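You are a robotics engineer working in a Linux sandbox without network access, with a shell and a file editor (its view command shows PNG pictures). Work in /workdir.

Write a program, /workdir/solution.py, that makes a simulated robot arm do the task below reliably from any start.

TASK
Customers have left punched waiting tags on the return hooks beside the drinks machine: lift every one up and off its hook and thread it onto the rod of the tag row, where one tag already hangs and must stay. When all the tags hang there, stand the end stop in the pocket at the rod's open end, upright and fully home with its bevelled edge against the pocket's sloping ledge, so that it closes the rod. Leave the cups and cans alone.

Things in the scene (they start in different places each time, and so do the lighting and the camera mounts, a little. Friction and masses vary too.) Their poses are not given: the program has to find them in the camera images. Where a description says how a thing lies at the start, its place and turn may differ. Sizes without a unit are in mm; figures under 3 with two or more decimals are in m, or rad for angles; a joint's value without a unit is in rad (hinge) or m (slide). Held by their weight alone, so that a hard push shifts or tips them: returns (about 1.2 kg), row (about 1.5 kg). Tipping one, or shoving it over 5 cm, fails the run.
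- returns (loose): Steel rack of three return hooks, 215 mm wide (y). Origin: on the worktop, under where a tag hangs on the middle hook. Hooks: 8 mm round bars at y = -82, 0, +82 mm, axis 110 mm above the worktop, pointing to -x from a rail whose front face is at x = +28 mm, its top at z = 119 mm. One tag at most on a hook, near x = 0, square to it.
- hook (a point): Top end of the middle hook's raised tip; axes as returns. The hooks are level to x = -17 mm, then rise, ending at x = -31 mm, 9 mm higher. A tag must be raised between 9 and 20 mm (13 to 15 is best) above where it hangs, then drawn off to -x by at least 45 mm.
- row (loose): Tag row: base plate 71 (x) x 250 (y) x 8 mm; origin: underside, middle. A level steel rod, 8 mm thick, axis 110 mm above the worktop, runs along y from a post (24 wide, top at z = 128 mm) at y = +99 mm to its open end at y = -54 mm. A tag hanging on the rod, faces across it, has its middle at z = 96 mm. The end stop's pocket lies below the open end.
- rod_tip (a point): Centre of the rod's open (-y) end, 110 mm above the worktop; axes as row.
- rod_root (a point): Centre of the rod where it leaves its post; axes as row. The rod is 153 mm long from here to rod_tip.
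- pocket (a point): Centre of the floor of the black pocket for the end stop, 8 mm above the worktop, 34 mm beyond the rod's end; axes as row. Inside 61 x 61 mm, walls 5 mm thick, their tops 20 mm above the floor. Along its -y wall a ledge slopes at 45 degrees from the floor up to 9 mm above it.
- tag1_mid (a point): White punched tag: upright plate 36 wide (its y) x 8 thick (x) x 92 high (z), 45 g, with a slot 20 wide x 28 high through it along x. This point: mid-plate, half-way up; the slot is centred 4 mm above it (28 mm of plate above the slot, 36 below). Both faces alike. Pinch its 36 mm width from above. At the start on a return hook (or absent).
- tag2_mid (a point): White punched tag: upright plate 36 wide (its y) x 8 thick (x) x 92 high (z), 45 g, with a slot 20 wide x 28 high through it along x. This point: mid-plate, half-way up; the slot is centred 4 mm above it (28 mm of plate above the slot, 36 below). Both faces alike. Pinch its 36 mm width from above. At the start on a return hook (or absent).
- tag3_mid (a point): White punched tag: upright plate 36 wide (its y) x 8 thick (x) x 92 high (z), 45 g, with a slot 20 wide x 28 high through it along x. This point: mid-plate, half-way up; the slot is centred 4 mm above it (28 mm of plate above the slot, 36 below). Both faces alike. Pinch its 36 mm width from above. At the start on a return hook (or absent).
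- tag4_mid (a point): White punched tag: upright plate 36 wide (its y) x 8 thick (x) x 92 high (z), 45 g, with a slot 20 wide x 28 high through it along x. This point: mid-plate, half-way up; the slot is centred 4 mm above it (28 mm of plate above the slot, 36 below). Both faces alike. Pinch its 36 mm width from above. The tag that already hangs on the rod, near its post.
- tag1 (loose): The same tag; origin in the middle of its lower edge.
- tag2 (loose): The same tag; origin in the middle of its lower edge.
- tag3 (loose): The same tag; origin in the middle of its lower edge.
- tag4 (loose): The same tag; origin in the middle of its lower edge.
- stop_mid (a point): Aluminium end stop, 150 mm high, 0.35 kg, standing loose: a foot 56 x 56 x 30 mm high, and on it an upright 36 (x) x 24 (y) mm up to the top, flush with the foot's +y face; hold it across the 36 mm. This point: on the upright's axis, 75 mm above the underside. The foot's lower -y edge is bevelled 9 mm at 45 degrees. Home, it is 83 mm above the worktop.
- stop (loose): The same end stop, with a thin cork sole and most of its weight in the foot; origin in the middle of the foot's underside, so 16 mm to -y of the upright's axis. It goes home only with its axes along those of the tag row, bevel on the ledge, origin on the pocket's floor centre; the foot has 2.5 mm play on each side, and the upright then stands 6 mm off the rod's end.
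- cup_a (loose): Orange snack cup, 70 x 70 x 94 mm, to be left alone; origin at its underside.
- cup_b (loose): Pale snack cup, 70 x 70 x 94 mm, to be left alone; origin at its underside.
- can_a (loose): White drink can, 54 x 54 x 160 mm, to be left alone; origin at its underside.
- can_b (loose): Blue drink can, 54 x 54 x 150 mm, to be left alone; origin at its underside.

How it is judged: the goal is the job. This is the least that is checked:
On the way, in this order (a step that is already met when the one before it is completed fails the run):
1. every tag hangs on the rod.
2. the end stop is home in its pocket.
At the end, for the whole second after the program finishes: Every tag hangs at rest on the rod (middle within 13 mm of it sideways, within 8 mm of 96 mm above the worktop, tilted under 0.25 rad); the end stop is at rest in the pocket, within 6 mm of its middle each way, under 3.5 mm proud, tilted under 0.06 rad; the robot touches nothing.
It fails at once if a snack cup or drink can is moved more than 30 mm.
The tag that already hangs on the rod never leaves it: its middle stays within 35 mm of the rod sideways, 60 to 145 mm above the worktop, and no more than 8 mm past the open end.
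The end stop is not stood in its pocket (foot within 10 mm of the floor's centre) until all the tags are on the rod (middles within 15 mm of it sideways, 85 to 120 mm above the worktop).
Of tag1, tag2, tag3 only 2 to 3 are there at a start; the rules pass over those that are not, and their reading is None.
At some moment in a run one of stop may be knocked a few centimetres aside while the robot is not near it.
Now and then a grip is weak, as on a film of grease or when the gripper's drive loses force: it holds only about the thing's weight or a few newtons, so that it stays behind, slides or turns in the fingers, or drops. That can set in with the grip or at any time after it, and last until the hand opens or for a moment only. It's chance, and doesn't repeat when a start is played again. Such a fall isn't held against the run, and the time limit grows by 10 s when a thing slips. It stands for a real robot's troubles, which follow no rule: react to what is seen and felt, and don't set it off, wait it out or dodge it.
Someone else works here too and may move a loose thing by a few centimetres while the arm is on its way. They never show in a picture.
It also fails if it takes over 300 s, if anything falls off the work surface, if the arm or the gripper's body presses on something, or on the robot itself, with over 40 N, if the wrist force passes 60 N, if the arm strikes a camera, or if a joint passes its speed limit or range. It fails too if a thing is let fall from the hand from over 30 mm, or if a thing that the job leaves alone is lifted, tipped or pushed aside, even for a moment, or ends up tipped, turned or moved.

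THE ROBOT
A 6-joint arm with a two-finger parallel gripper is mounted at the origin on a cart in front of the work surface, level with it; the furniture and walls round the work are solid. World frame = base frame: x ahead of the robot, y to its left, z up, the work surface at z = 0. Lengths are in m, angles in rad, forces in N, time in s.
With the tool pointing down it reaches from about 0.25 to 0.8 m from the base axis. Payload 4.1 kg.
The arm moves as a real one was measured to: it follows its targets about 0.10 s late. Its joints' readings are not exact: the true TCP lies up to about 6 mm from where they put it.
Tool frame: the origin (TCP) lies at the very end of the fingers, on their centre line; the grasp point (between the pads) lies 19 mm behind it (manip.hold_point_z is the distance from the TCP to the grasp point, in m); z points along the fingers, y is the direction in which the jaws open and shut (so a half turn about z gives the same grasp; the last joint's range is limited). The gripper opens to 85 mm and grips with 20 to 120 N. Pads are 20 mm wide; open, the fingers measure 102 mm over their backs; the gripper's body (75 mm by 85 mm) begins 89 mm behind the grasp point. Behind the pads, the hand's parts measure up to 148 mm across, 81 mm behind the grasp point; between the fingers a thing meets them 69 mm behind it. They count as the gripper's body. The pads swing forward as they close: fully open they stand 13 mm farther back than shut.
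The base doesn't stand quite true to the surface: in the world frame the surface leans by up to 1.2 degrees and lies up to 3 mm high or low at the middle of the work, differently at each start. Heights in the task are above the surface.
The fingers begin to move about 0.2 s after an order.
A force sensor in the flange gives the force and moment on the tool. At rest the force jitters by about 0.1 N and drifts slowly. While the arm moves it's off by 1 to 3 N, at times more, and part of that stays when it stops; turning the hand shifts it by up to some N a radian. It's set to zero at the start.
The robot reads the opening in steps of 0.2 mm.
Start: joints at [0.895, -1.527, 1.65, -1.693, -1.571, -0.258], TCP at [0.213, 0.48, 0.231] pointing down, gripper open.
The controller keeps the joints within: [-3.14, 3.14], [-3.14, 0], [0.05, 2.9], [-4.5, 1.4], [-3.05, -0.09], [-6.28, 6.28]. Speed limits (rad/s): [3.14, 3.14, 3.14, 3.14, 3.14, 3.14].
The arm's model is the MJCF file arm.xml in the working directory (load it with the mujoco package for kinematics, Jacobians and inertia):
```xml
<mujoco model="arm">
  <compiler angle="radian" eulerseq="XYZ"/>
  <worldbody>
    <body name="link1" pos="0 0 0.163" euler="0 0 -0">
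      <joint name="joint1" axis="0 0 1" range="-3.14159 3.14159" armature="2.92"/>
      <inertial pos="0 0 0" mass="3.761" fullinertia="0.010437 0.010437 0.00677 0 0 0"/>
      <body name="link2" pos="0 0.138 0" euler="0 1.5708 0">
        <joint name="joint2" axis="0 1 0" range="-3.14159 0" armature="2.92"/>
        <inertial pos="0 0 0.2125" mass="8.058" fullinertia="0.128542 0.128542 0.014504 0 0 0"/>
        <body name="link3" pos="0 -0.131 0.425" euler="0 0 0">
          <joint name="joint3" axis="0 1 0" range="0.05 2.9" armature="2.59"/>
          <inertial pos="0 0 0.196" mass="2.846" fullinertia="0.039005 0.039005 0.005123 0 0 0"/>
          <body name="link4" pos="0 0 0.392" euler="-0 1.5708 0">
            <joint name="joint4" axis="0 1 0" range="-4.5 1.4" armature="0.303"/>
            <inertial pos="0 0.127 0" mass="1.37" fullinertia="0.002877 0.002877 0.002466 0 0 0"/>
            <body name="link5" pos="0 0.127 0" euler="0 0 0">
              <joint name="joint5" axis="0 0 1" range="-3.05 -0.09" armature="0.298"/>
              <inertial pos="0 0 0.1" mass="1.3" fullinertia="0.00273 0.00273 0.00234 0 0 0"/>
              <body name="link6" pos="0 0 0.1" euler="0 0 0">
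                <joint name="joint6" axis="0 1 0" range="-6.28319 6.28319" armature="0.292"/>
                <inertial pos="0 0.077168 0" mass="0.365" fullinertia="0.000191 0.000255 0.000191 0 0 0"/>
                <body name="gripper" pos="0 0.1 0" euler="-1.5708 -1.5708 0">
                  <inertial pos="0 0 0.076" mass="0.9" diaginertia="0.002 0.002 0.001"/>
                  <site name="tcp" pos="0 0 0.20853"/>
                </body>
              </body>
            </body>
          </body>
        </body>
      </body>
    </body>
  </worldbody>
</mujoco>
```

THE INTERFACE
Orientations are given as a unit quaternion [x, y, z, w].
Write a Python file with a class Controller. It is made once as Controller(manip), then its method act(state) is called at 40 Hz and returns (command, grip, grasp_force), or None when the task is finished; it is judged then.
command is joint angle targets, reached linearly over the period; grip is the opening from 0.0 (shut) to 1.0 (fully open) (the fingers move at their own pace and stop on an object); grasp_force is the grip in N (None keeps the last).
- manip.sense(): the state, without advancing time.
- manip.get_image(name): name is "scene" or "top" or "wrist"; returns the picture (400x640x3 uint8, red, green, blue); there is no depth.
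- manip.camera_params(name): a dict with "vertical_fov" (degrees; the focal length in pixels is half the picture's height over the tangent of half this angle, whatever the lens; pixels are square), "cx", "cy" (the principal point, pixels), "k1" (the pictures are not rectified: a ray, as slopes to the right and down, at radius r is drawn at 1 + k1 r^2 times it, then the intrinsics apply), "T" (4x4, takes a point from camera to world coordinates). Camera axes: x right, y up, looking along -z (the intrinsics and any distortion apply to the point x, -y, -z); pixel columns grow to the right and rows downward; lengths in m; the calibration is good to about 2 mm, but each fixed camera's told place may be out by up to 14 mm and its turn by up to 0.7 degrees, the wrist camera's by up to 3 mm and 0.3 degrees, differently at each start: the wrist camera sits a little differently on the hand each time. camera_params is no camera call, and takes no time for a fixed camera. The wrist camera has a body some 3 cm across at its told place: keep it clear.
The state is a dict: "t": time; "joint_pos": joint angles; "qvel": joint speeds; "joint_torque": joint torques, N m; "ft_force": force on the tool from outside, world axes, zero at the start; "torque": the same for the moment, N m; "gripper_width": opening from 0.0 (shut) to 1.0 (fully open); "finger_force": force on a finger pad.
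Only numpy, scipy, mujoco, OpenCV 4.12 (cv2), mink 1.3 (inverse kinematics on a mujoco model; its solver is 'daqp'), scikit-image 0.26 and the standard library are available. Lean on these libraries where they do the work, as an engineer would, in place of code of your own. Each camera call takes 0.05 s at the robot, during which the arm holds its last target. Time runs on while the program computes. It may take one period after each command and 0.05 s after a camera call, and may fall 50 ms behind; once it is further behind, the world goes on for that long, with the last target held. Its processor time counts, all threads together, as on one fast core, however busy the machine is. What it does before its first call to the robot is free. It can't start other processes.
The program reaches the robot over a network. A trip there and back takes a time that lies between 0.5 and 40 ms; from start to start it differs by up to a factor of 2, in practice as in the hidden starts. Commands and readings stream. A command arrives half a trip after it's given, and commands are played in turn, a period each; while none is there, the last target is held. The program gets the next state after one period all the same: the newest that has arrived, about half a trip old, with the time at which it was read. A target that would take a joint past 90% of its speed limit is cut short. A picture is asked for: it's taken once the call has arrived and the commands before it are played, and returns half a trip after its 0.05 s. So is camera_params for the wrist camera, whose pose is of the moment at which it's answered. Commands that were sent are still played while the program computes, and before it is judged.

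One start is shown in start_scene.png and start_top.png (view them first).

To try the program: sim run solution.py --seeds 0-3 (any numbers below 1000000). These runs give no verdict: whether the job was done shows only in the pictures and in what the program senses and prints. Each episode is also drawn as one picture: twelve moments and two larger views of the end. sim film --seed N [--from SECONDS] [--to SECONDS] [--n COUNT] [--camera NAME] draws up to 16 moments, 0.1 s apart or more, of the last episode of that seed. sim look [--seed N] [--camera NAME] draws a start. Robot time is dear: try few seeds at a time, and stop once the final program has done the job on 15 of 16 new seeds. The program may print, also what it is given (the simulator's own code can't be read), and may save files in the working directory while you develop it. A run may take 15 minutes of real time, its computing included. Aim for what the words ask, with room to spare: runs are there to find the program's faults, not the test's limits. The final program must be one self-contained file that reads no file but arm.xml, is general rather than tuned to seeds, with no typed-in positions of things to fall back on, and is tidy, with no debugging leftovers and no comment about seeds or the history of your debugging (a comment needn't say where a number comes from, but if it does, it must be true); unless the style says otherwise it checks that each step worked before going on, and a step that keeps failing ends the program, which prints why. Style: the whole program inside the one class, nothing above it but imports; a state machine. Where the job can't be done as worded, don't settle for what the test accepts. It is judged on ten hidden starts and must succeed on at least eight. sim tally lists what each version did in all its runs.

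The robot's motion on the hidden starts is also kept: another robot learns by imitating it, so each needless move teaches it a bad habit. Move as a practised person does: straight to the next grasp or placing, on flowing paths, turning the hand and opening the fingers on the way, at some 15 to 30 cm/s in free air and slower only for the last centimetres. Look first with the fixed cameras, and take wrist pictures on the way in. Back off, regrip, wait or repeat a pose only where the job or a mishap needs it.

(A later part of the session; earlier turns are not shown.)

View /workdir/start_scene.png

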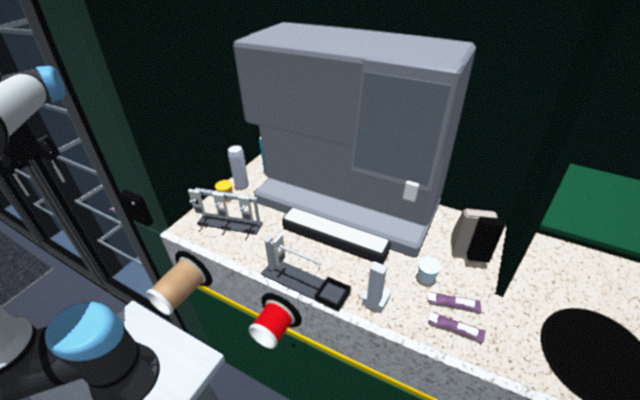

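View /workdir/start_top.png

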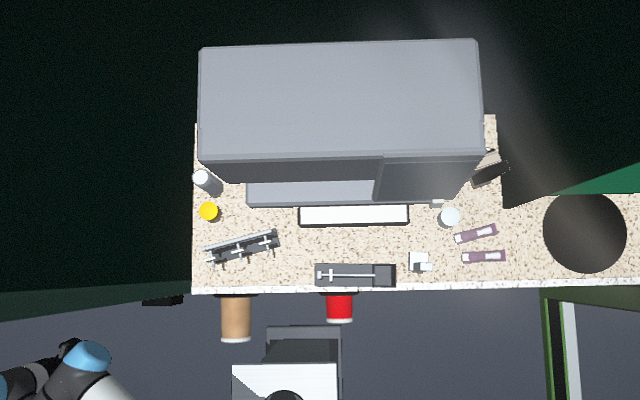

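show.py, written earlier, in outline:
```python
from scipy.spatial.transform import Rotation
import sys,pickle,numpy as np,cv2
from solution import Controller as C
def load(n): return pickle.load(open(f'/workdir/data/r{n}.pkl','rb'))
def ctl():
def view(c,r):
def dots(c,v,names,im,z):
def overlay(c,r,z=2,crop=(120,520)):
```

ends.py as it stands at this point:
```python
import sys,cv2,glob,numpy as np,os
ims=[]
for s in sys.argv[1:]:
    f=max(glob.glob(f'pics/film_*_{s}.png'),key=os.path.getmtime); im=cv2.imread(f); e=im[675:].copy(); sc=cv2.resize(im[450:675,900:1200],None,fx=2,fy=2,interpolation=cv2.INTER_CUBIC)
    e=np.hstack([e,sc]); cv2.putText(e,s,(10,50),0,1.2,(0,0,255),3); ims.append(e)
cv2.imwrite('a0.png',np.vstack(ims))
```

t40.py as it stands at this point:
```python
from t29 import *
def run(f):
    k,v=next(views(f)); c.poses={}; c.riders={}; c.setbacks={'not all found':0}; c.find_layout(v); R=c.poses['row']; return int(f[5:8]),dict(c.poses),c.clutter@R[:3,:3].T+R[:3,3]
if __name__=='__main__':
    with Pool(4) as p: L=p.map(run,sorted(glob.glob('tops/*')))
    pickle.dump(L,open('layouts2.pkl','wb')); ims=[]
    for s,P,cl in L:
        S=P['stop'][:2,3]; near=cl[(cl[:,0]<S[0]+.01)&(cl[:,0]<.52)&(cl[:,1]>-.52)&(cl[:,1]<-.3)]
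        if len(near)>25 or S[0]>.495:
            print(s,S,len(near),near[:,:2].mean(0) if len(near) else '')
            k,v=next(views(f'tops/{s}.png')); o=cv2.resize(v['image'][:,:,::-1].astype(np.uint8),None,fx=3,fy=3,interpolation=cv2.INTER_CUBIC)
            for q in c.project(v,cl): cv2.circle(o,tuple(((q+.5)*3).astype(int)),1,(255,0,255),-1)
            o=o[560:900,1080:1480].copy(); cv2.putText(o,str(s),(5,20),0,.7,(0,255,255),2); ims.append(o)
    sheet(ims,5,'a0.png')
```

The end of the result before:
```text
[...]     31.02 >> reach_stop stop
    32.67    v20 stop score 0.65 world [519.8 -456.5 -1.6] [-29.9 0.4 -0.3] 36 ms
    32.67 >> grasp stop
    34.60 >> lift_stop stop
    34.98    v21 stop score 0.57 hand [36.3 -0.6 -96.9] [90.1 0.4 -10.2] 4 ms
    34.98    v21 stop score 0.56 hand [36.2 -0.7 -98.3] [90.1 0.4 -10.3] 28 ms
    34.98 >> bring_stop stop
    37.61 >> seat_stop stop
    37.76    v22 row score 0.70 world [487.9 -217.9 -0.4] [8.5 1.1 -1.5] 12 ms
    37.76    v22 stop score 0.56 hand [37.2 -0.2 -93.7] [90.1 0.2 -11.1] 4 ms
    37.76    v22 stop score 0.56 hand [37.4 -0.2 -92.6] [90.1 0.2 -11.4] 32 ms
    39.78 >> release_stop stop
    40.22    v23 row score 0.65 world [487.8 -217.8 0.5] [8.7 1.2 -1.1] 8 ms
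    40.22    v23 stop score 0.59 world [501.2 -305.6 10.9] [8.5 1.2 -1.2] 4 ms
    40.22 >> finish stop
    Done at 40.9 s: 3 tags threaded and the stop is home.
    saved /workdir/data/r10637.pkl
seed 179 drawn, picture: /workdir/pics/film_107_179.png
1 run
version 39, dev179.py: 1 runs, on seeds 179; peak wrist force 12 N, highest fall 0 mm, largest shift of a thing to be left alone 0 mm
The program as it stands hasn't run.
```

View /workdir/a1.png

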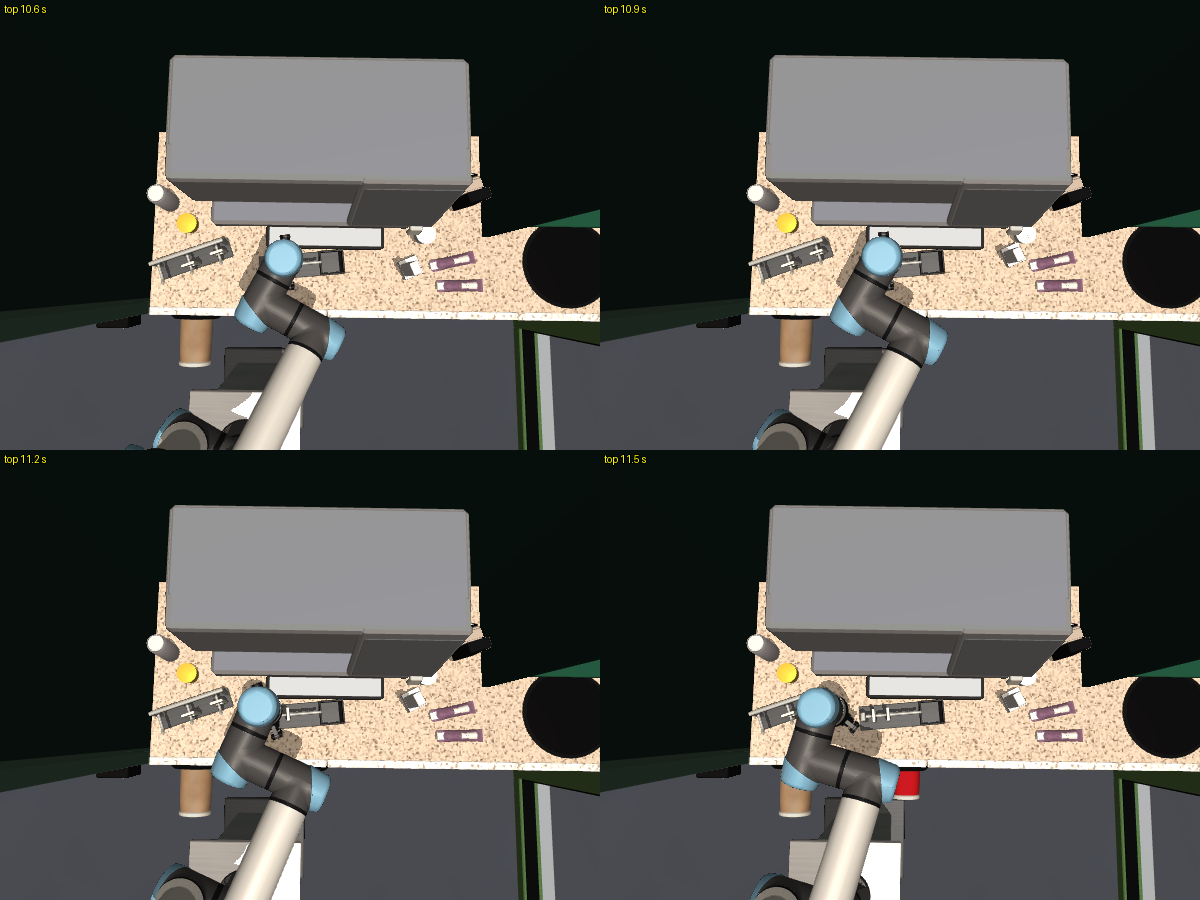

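```bash
cd /workdir && python3 - <<'E'
import ast,re
s=open('solution.py').read(); t=ast.parse(s); cls=t.body[-1]
names=[n.name for n in cls.body if isinstance(n,ast.FunctionDef)]+[x.id for n in cls.body if isinstance(n,ast.Assign) for tg in n.targets for x in ast.walk(tg) if isinstance(x,ast.Name)]
print('unused',[n for n in names if len(re.findall(r'\b'+n+r'\b',s))<2])
attrs=set(re.findall(r'self\.(\w+)',s)); stored={x.attr for x in ast.walk(cls) if isinstance(x,ast.Attribute) and isinstance(x.ctx,ast.Store)}
print('undefined',attrs-set(names)-stored, len(s.splitlines()), max(map(len,s.splitlines())), re.findall(r'(?i)seed|debug|todo',s))
from show import *
c=ctl(); _,P,cl=pickle.load(open('layouts2.pkl','rb'))[5]; c.poses=dict(P); c.clutter=c.in_axes_of('row',cl); c.subject='left tag'; c.threaded=[]; c.state={'joint_pos':np.array([0.895,-1.527,1.65,-1.693,-1.571,-0.258])}; c.goal=c.coordinates(c.hand()); c.in_hand=np.linalg.inv(c.frame((0,0,.004),np.pi,roll=np.pi))@c.frame(pitch=-1.4); c.poses['machine']=np.eye(4)
print(c.free_spot() is not None); c.clutter=c.clutter[:0]; print(c.clutter_gap(np.zeros(3)))
E
cp solution.py v9.py; echo "--- v9" >> final.log; sim run solution.py --seeds 324-327 | tee -a final.log | grep -v drawn | cut -c1-220; python3 ends.py 324 325 326 327
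```

View /workdir/a0.png

```text
unused ['__init__']
undefined set() 1339 120 []
True
inf
seed 324: ran (30.61 s, 0.65 s of it while the program computed)
  peaks (forces smoothed over 0.04 s; joint_speed as a share of its limit): {'wrist_N': 14.66, 'joint_speed': 0.8}
  printed:
    Done at 29.3 s: 2 tags threaded and the stop is home.
seed 325: ran (36.53 s, 0.49 s of it while the program computed)
  peaks (forces smoothed over 0.04 s; joint_speed as a share of its limit): {'wrist_N': 11.45, 'joint_speed': 0.77}; upsets: ['stop was moved 24 mm at 8.9 s']
  printed:
    Done at 35.2 s: 3 tags threaded and the stop is home.
seed 326: ran (28.92 s, 0.62 s of it while the program computed)
  peaks (forces smoothed over 0.04 s; joint_speed as a share of its limit): {'wrist_N': 12.84, 'joint_speed': 0.76}
  printed:
    Done at 27.6 s: 2 tags threaded and the stop is home.
seed 327: ran (29.34 s, 1.37 s of it while the program computed)
  peaks (forces smoothed over 0.04 s; joint_speed as a share of its limit): {'wrist_N': 9.83, 'joint_speed': 0.78}; upsets: ['stop was moved 25 mm at 8.2 s', 'stop knocked at 14.2 s']
  printed:
    21.1 s, stop: it has been moved
    Done at 28.0 s: 2 tags threaded and the stop is home.
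4 run
```

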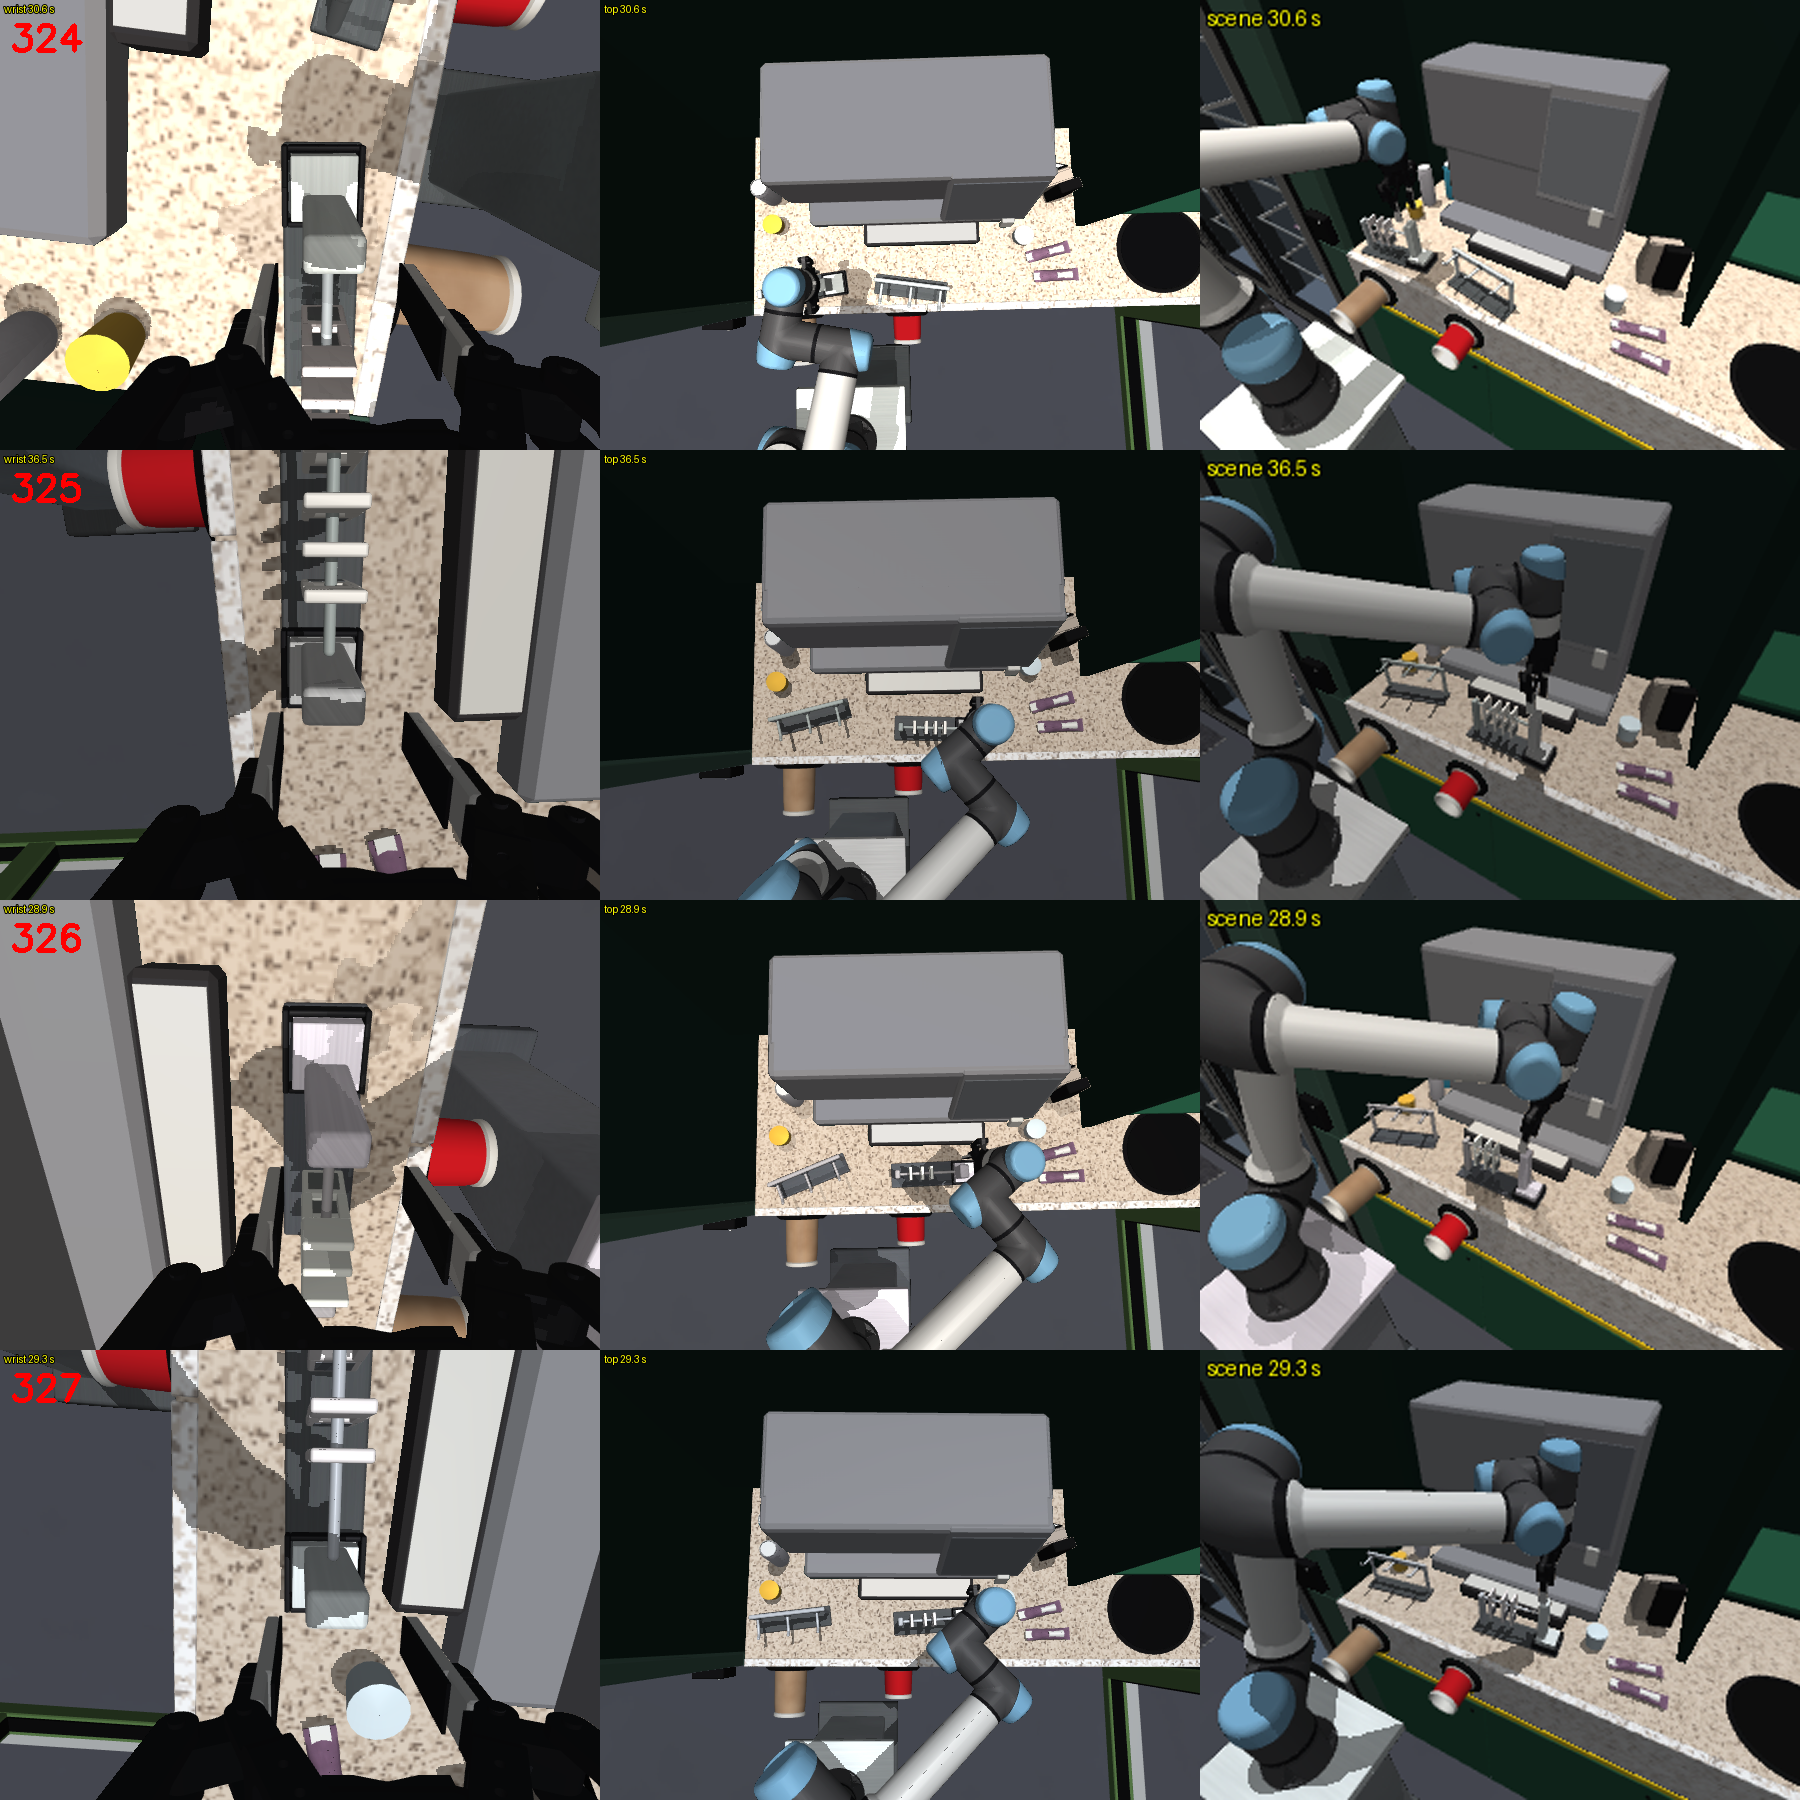

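```bash
cd /workdir && sim run solution.py --seeds 328-331 | tee -a final.log | grep -v drawn | cut -c1-220; python3 ends.py 328 329 330 331; sim tally | tail -1
```

View /workdir/a0.png

```text
seed 328: ran (26.52 s, 0.62 s of it while the program computed)
  peaks (forces smoothed over 0.04 s; joint_speed as a share of its limit): {'wrist_N': 9.91, 'joint_speed': 0.79}; upsets: ['stop was moved 34 mm at 7.7 s']
  printed:
    Done at 25.2 s: 2 tags threaded and the stop is home.
seed 329: ran (37.46 s, 0.97 s of it while the program computed)
  peaks (forces smoothed over 0.04 s; joint_speed as a share of its limit): {'wrist_N': 11.54, 'joint_speed': 0.77}
  printed:
    Done at 36.1 s: 3 tags threaded and the stop is home.
seed 330: ran (36.67 s, 0.65 s of it while the program computed)
  peaks (forces smoothed over 0.04 s; joint_speed as a share of its limit): {'wrist_N': 12.02, 'joint_speed': 0.8}; upsets: ['stop knocked at 15.2 s']
  printed:
    Done at 35.3 s: 3 tags threaded and the stop is home.
seed 331: ran (29.93 s, 0.81 s of it while the program computed)
  peaks (forces smoothed over 0.04 s; joint_speed as a share of its limit): {'wrist_N': 13.38, 'joint_speed': 0.79}; upsets: ['stop was moved 25 mm at 7.8 s']
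  printed:
    21.2 s, stop: it slipped as it was lifted
    Done at 28.6 s: 2 tags threaded and the stop is home.
4 run
version 40, solution.py as it stands: 8 runs, on seeds 324-331; peak wrist force 15 N, highest fall 1 mm, largest shift of a thing to be left alone 0 mm
```

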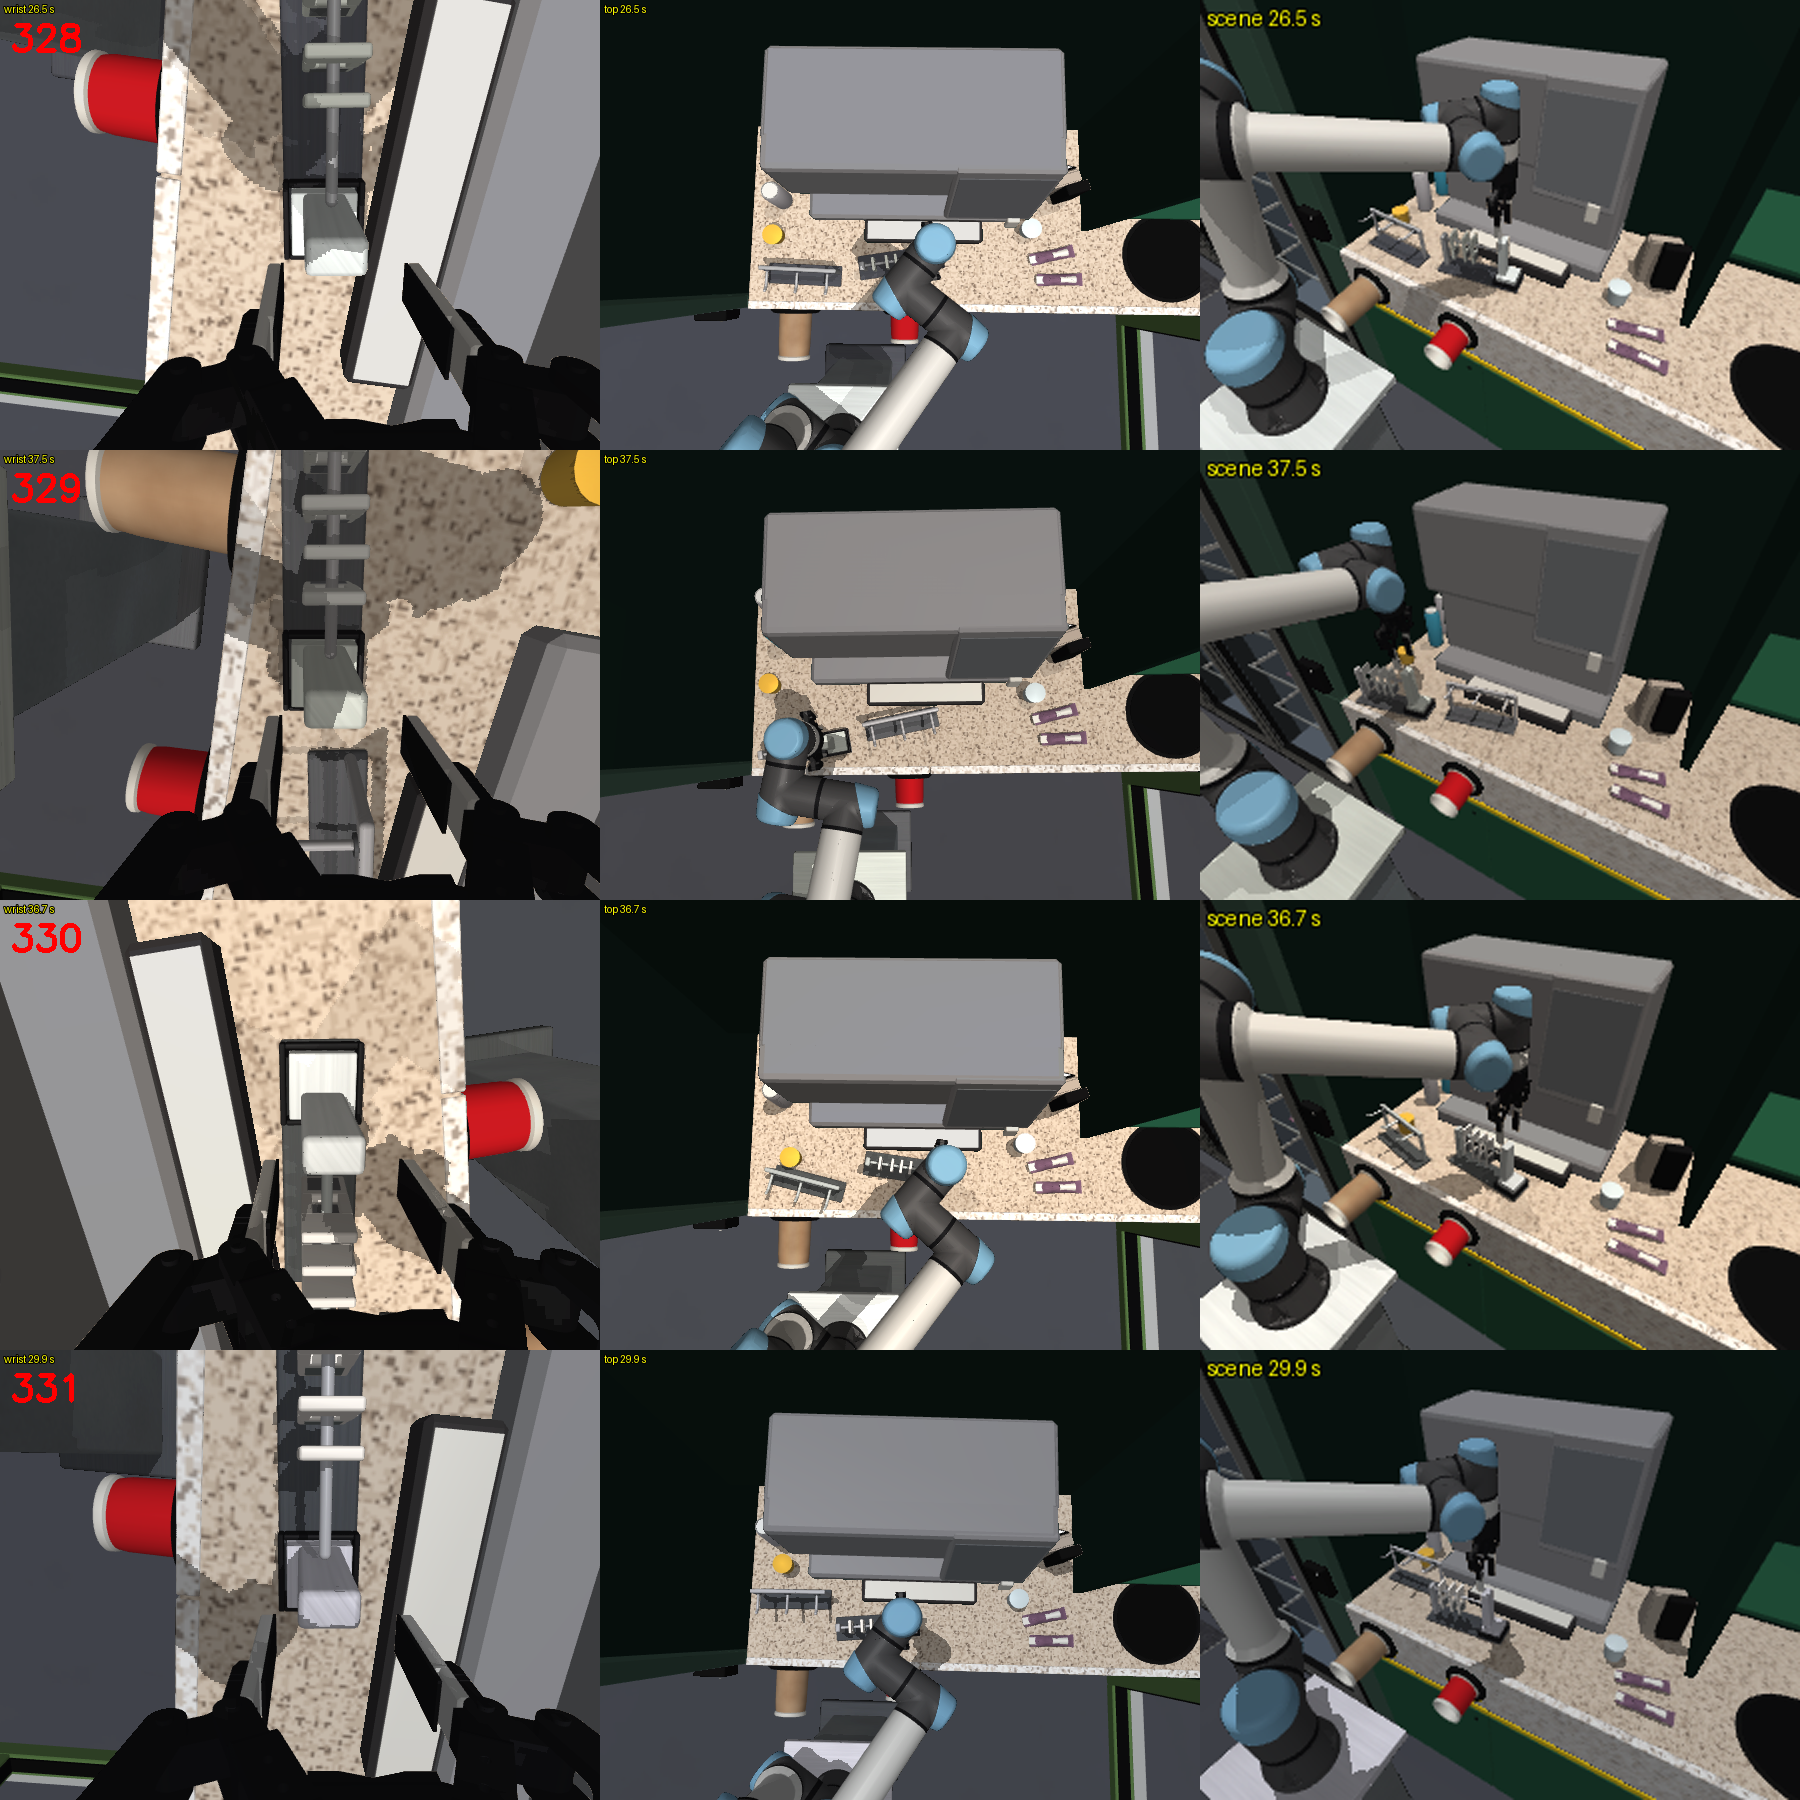

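```bash
cd /workdir && sim run solution.py --seeds 332-335 | tee -a final.log | grep -v drawn | cut -c1-220; python3 ends.py 332 333 334 335; sim tally | tail -1
```

View /workdir/a0.png

```text
seed 332: ran (28.25 s, 0.63 s of it while the program computed)
  peaks (forces smoothed over 0.04 s; joint_speed as a share of its limit): {'wrist_N': 15.57, 'joint_speed': 0.75}; upsets: ['stop was moved 22 mm at 20.1 s']
  printed:
    Done at 26.9 s: 2 tags threaded and the stop is home.
seed 333: ran (36.03 s, 0.92 s of it while the program computed)
  peaks (forces smoothed over 0.04 s; joint_speed as a share of its limit): {'wrist_N': 13.33, 'joint_speed': 0.76}
  printed:
    Done at 34.7 s: 3 tags threaded and the stop is home.
seed 334: ran (26.88 s, 0.58 s of it while the program computed)
  peaks (forces smoothed over 0.04 s; joint_speed as a share of its limit): {'wrist_N': 9.9, 'joint_speed': 0.7}; upsets: ['stop was moved 20 mm at 7.5 s']
  printed:
    Done at 25.6 s: 2 tags threaded and the stop is home.
seed 335: ran (30.67 s, 0.75 s of it while the program computed)
  peaks (forces smoothed over 0.04 s; joint_speed as a share of its limit): {'wrist_N': 15.76, 'joint_speed': 0.78}
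  printed:
    Done at 29.4 s: 2 tags threaded and the stop is home.
4 run
version 40, solution.py as it stands: 12 runs, on seeds 324-335; peak wrist force 16 N, highest fall 1 mm, largest shift of a thing to be left alone 0 mm
```

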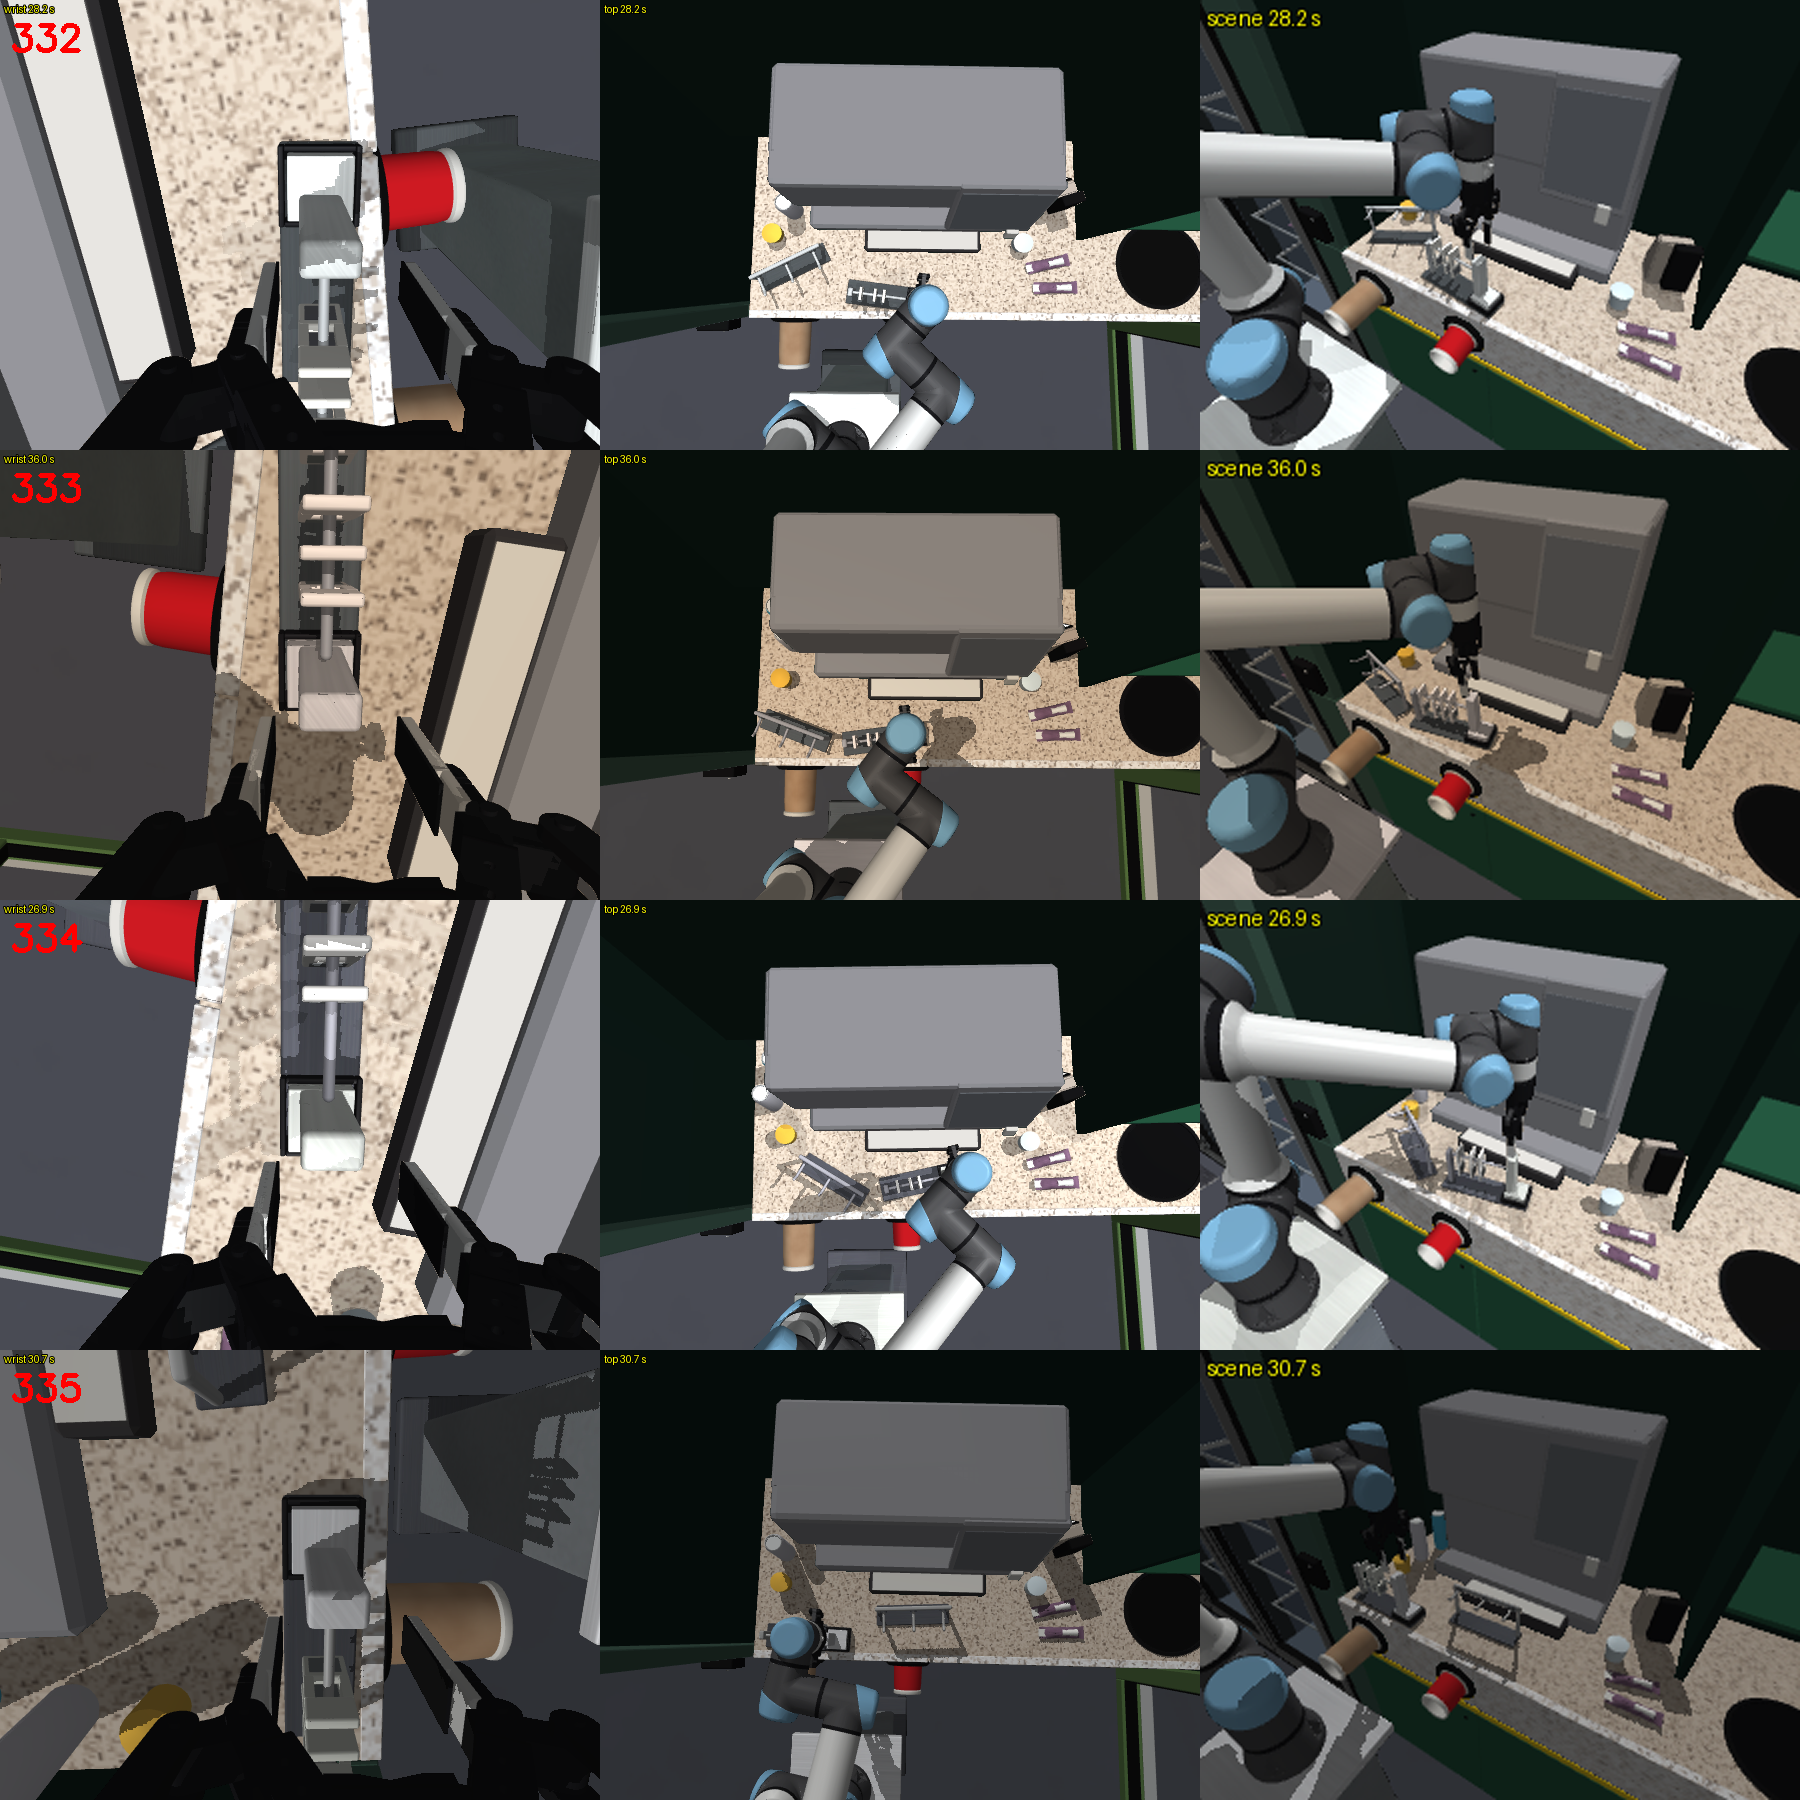

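```bash
cd /workdir && sim run solution.py --seeds 336-339 | tee -a final.log | grep -v drawn | cut -c1-220; python3 ends.py 336 337 338 339; sim tally | cut -c1-200; cmp solution.py v9.py && echo unchanged
```

View /workdir/a0.png

```text
seed 336: ran (33.89 s, 0.46 s of it while the program computed)
  peaks (forces smoothed over 0.04 s; joint_speed as a share of its limit): {'wrist_N': 11.39, 'joint_speed': 0.75}; upsets: ['stop was moved 33 mm at 7.4 s']
  printed:
    Done at 32.6 s: 3 tags threaded and the stop is home.
seed 337: ran (38.92 s, 0.4 s of it while the program computed)
  peaks (forces smoothed over 0.04 s; joint_speed as a share of its limit): {'wrist_N': 12.65, 'joint_speed': 0.78}
  printed:
    Done at 37.6 s: 3 tags threaded and the stop is home.
seed 338: ran (40.01 s, 1.0 s of it while the program computed)
  peaks (forces smoothed over 0.04 s; joint_speed as a share of its limit): {'wrist_N': 14.95, 'joint_speed': 0.76}
  printed:
    29.8 s, stop: it slipped as it was lifted
    Done at 38.7 s: 3 tags threaded and the stop is home.
seed 339: ran (37.48 s, 0.81 s of it while the program computed)
  peaks (forces smoothed over 0.04 s; joint_speed as a share of its limit): {'wrist_N': 13.78, 'joint_speed': 0.78}; upsets: ['stop was moved 16 mm at 3.9 s']
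  printed:
    Done at 36.2 s: 3 tags threaded and the stop is home.
4 run
versions 1-28: 69 runs
version 29, dev179.py: 3 runs, on seeds 165,179,221; peak wrist force 43 N, highest fall 0 mm, largest shift of a thing to be left alone 0 mm
version 30, dev212.py: 3 runs, on seeds 165,212,221; peak wrist force 24 N, highest fall 1 mm, largest shift of a thing to be left alone 1 mm
version 31, dev149.py: 4 runs, on seeds 111,149,205,221; peak wrist force 15 N, highest fall 0 mm, largest shift of a thing to be left alone 1 mm
version 32, solution.py: 4 runs, on seeds 300-303; peak wrist force 16 N, highest fall 1 mm, largest shift of a thing to be left alone 0 mm
version 33, solution.py: 4 runs, on seeds 304-307; peak wrist force 17 N, highest fall 1 mm, largest shift of a thing to be left alone 0 mm
version 34, solution.py: 8 runs, on seeds 308-315; peak wrist force 42 N, highest fall 0 mm, largest shift of a thing to be left alone 23 mm
version 35, dev315.py: 1 runs, on seeds 315; peak wrist force 9 N, highest fall 0 mm, largest shift of a thing to be left alone 23 mm
version 36, dev221.py: 1 runs, on seeds 221; peak wrist force 16 N, highest fall 4 mm, largest shift of a thing to be left alone 0 mm
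version 37, solution.py: 8 runs, on seeds 316-323; peak wrist force 18 N, highest fall 8 mm, largest shift of a thing to be left alone 2 mm
version 38, dev321.py: 1 runs, on seeds 321; peak wrist force 16 N, highest fall 0 mm, largest shift of a thing to be left alone 0 mm
version 39, dev179.py: 1 runs, on seeds 179; peak wrist force 12 N, highest fall 0 mm, largest shift of a thing to be left alone 0 mm
version 40, solution.py as it stands: 16 runs, on seeds 324-339; peak wrist force 16 N, highest fall 1 mm, largest shift of a thing to be left alone 1 mm
unchanged
```

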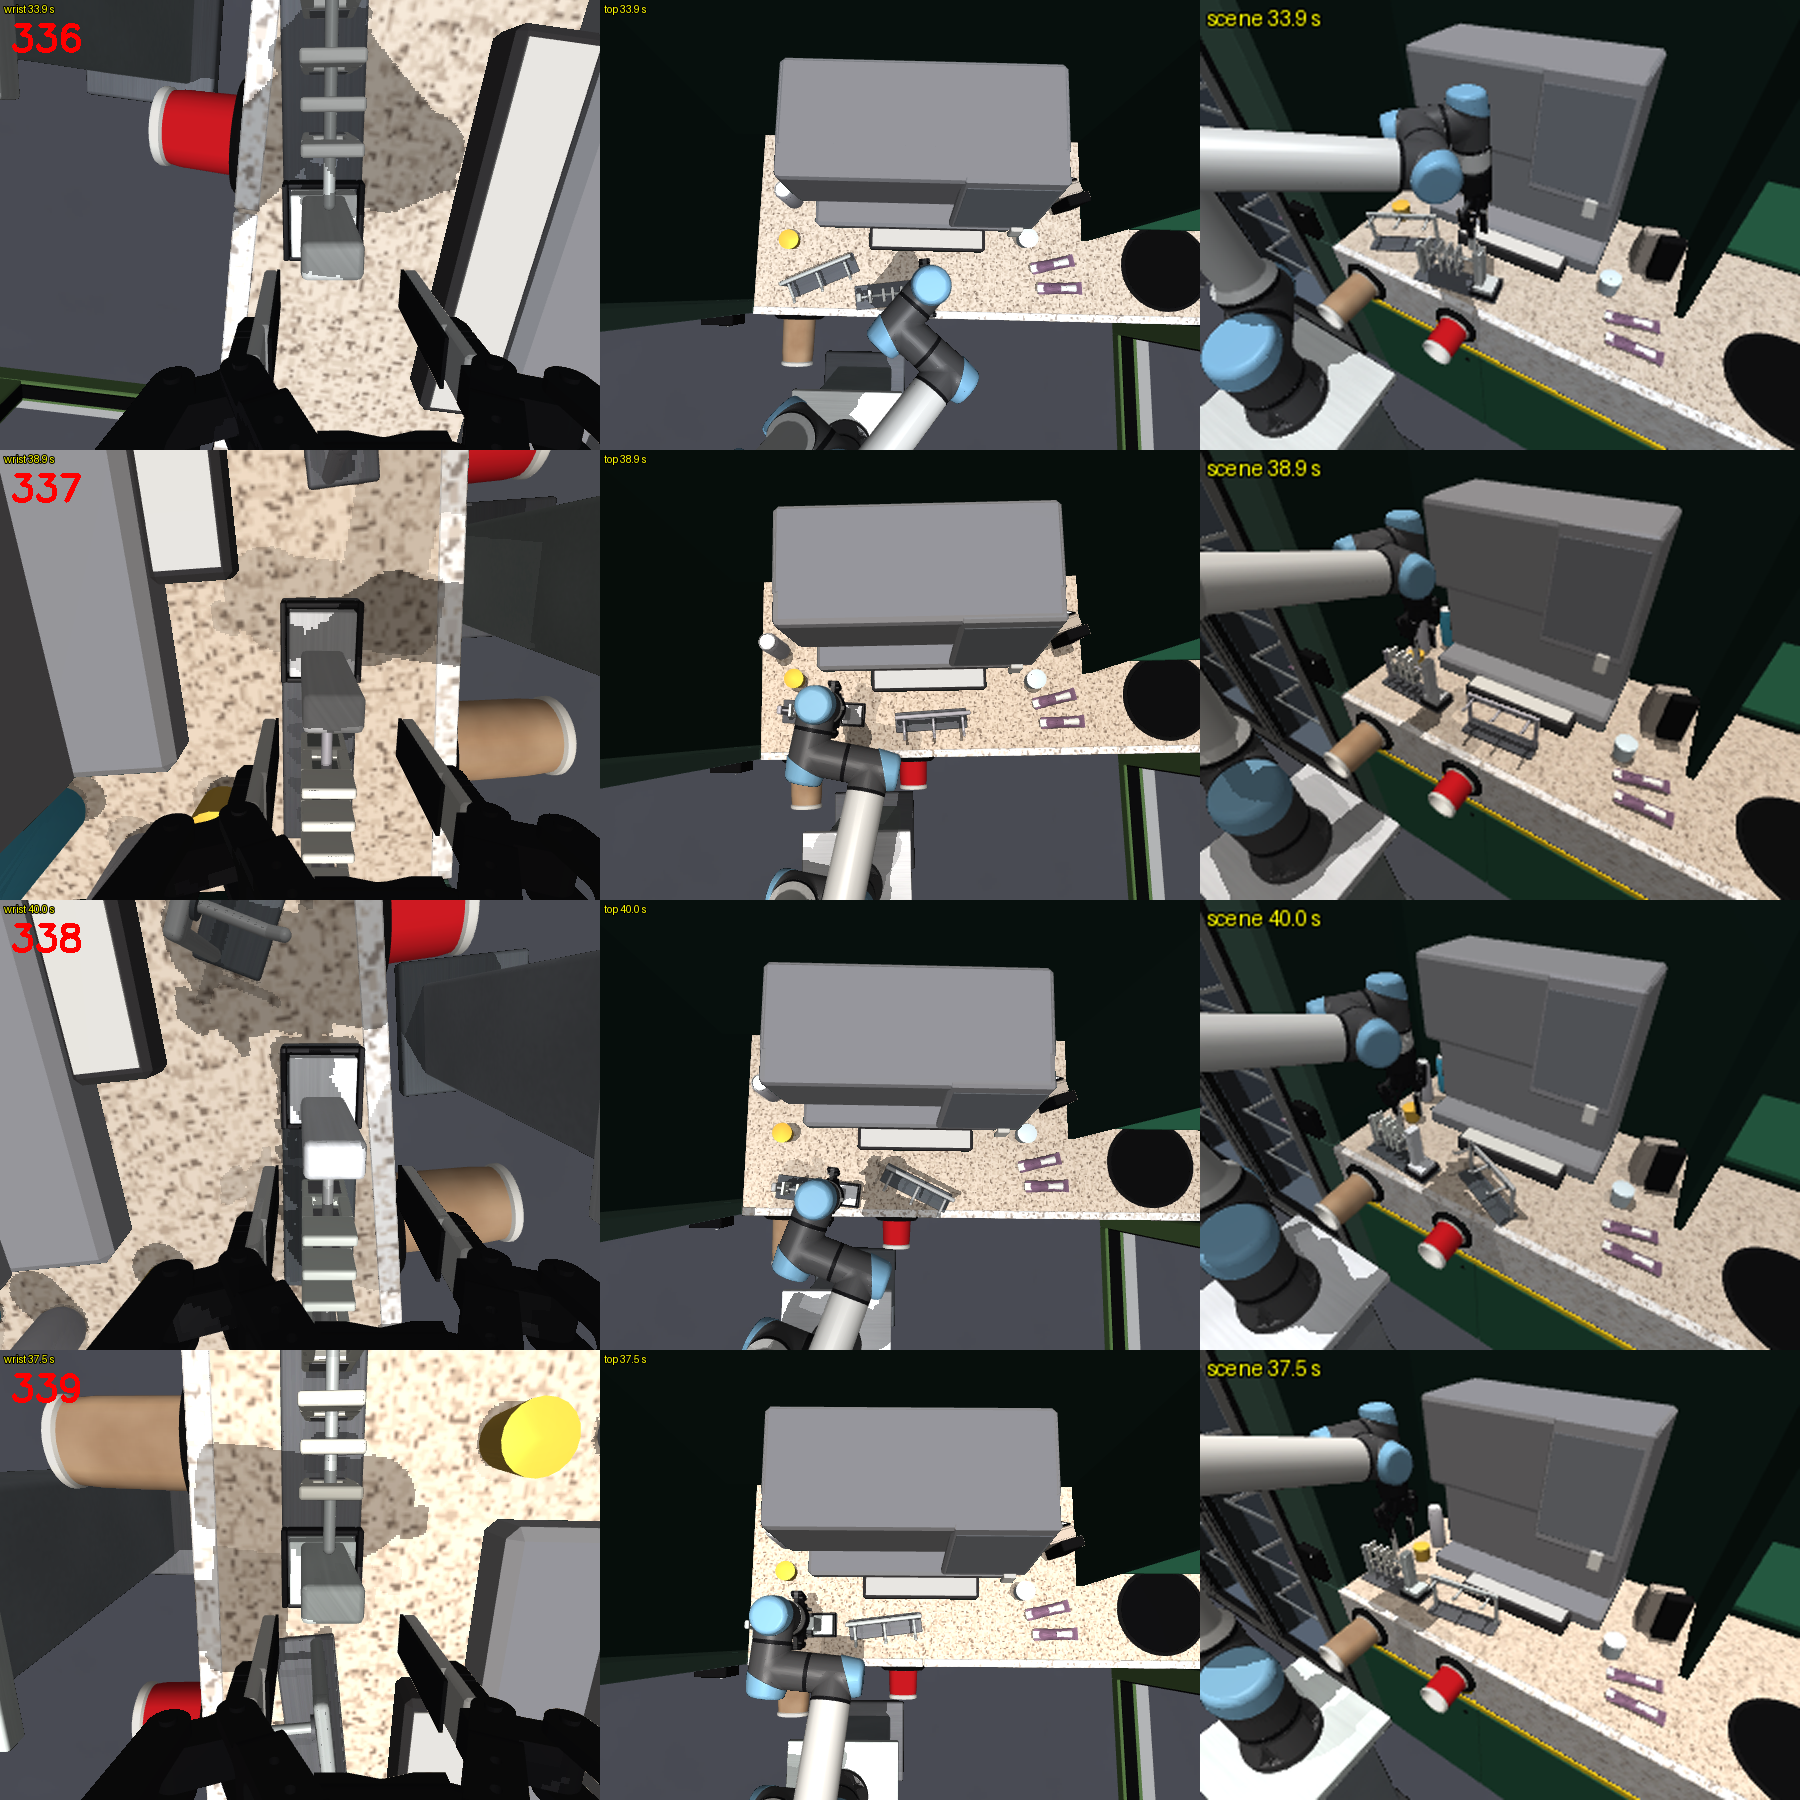

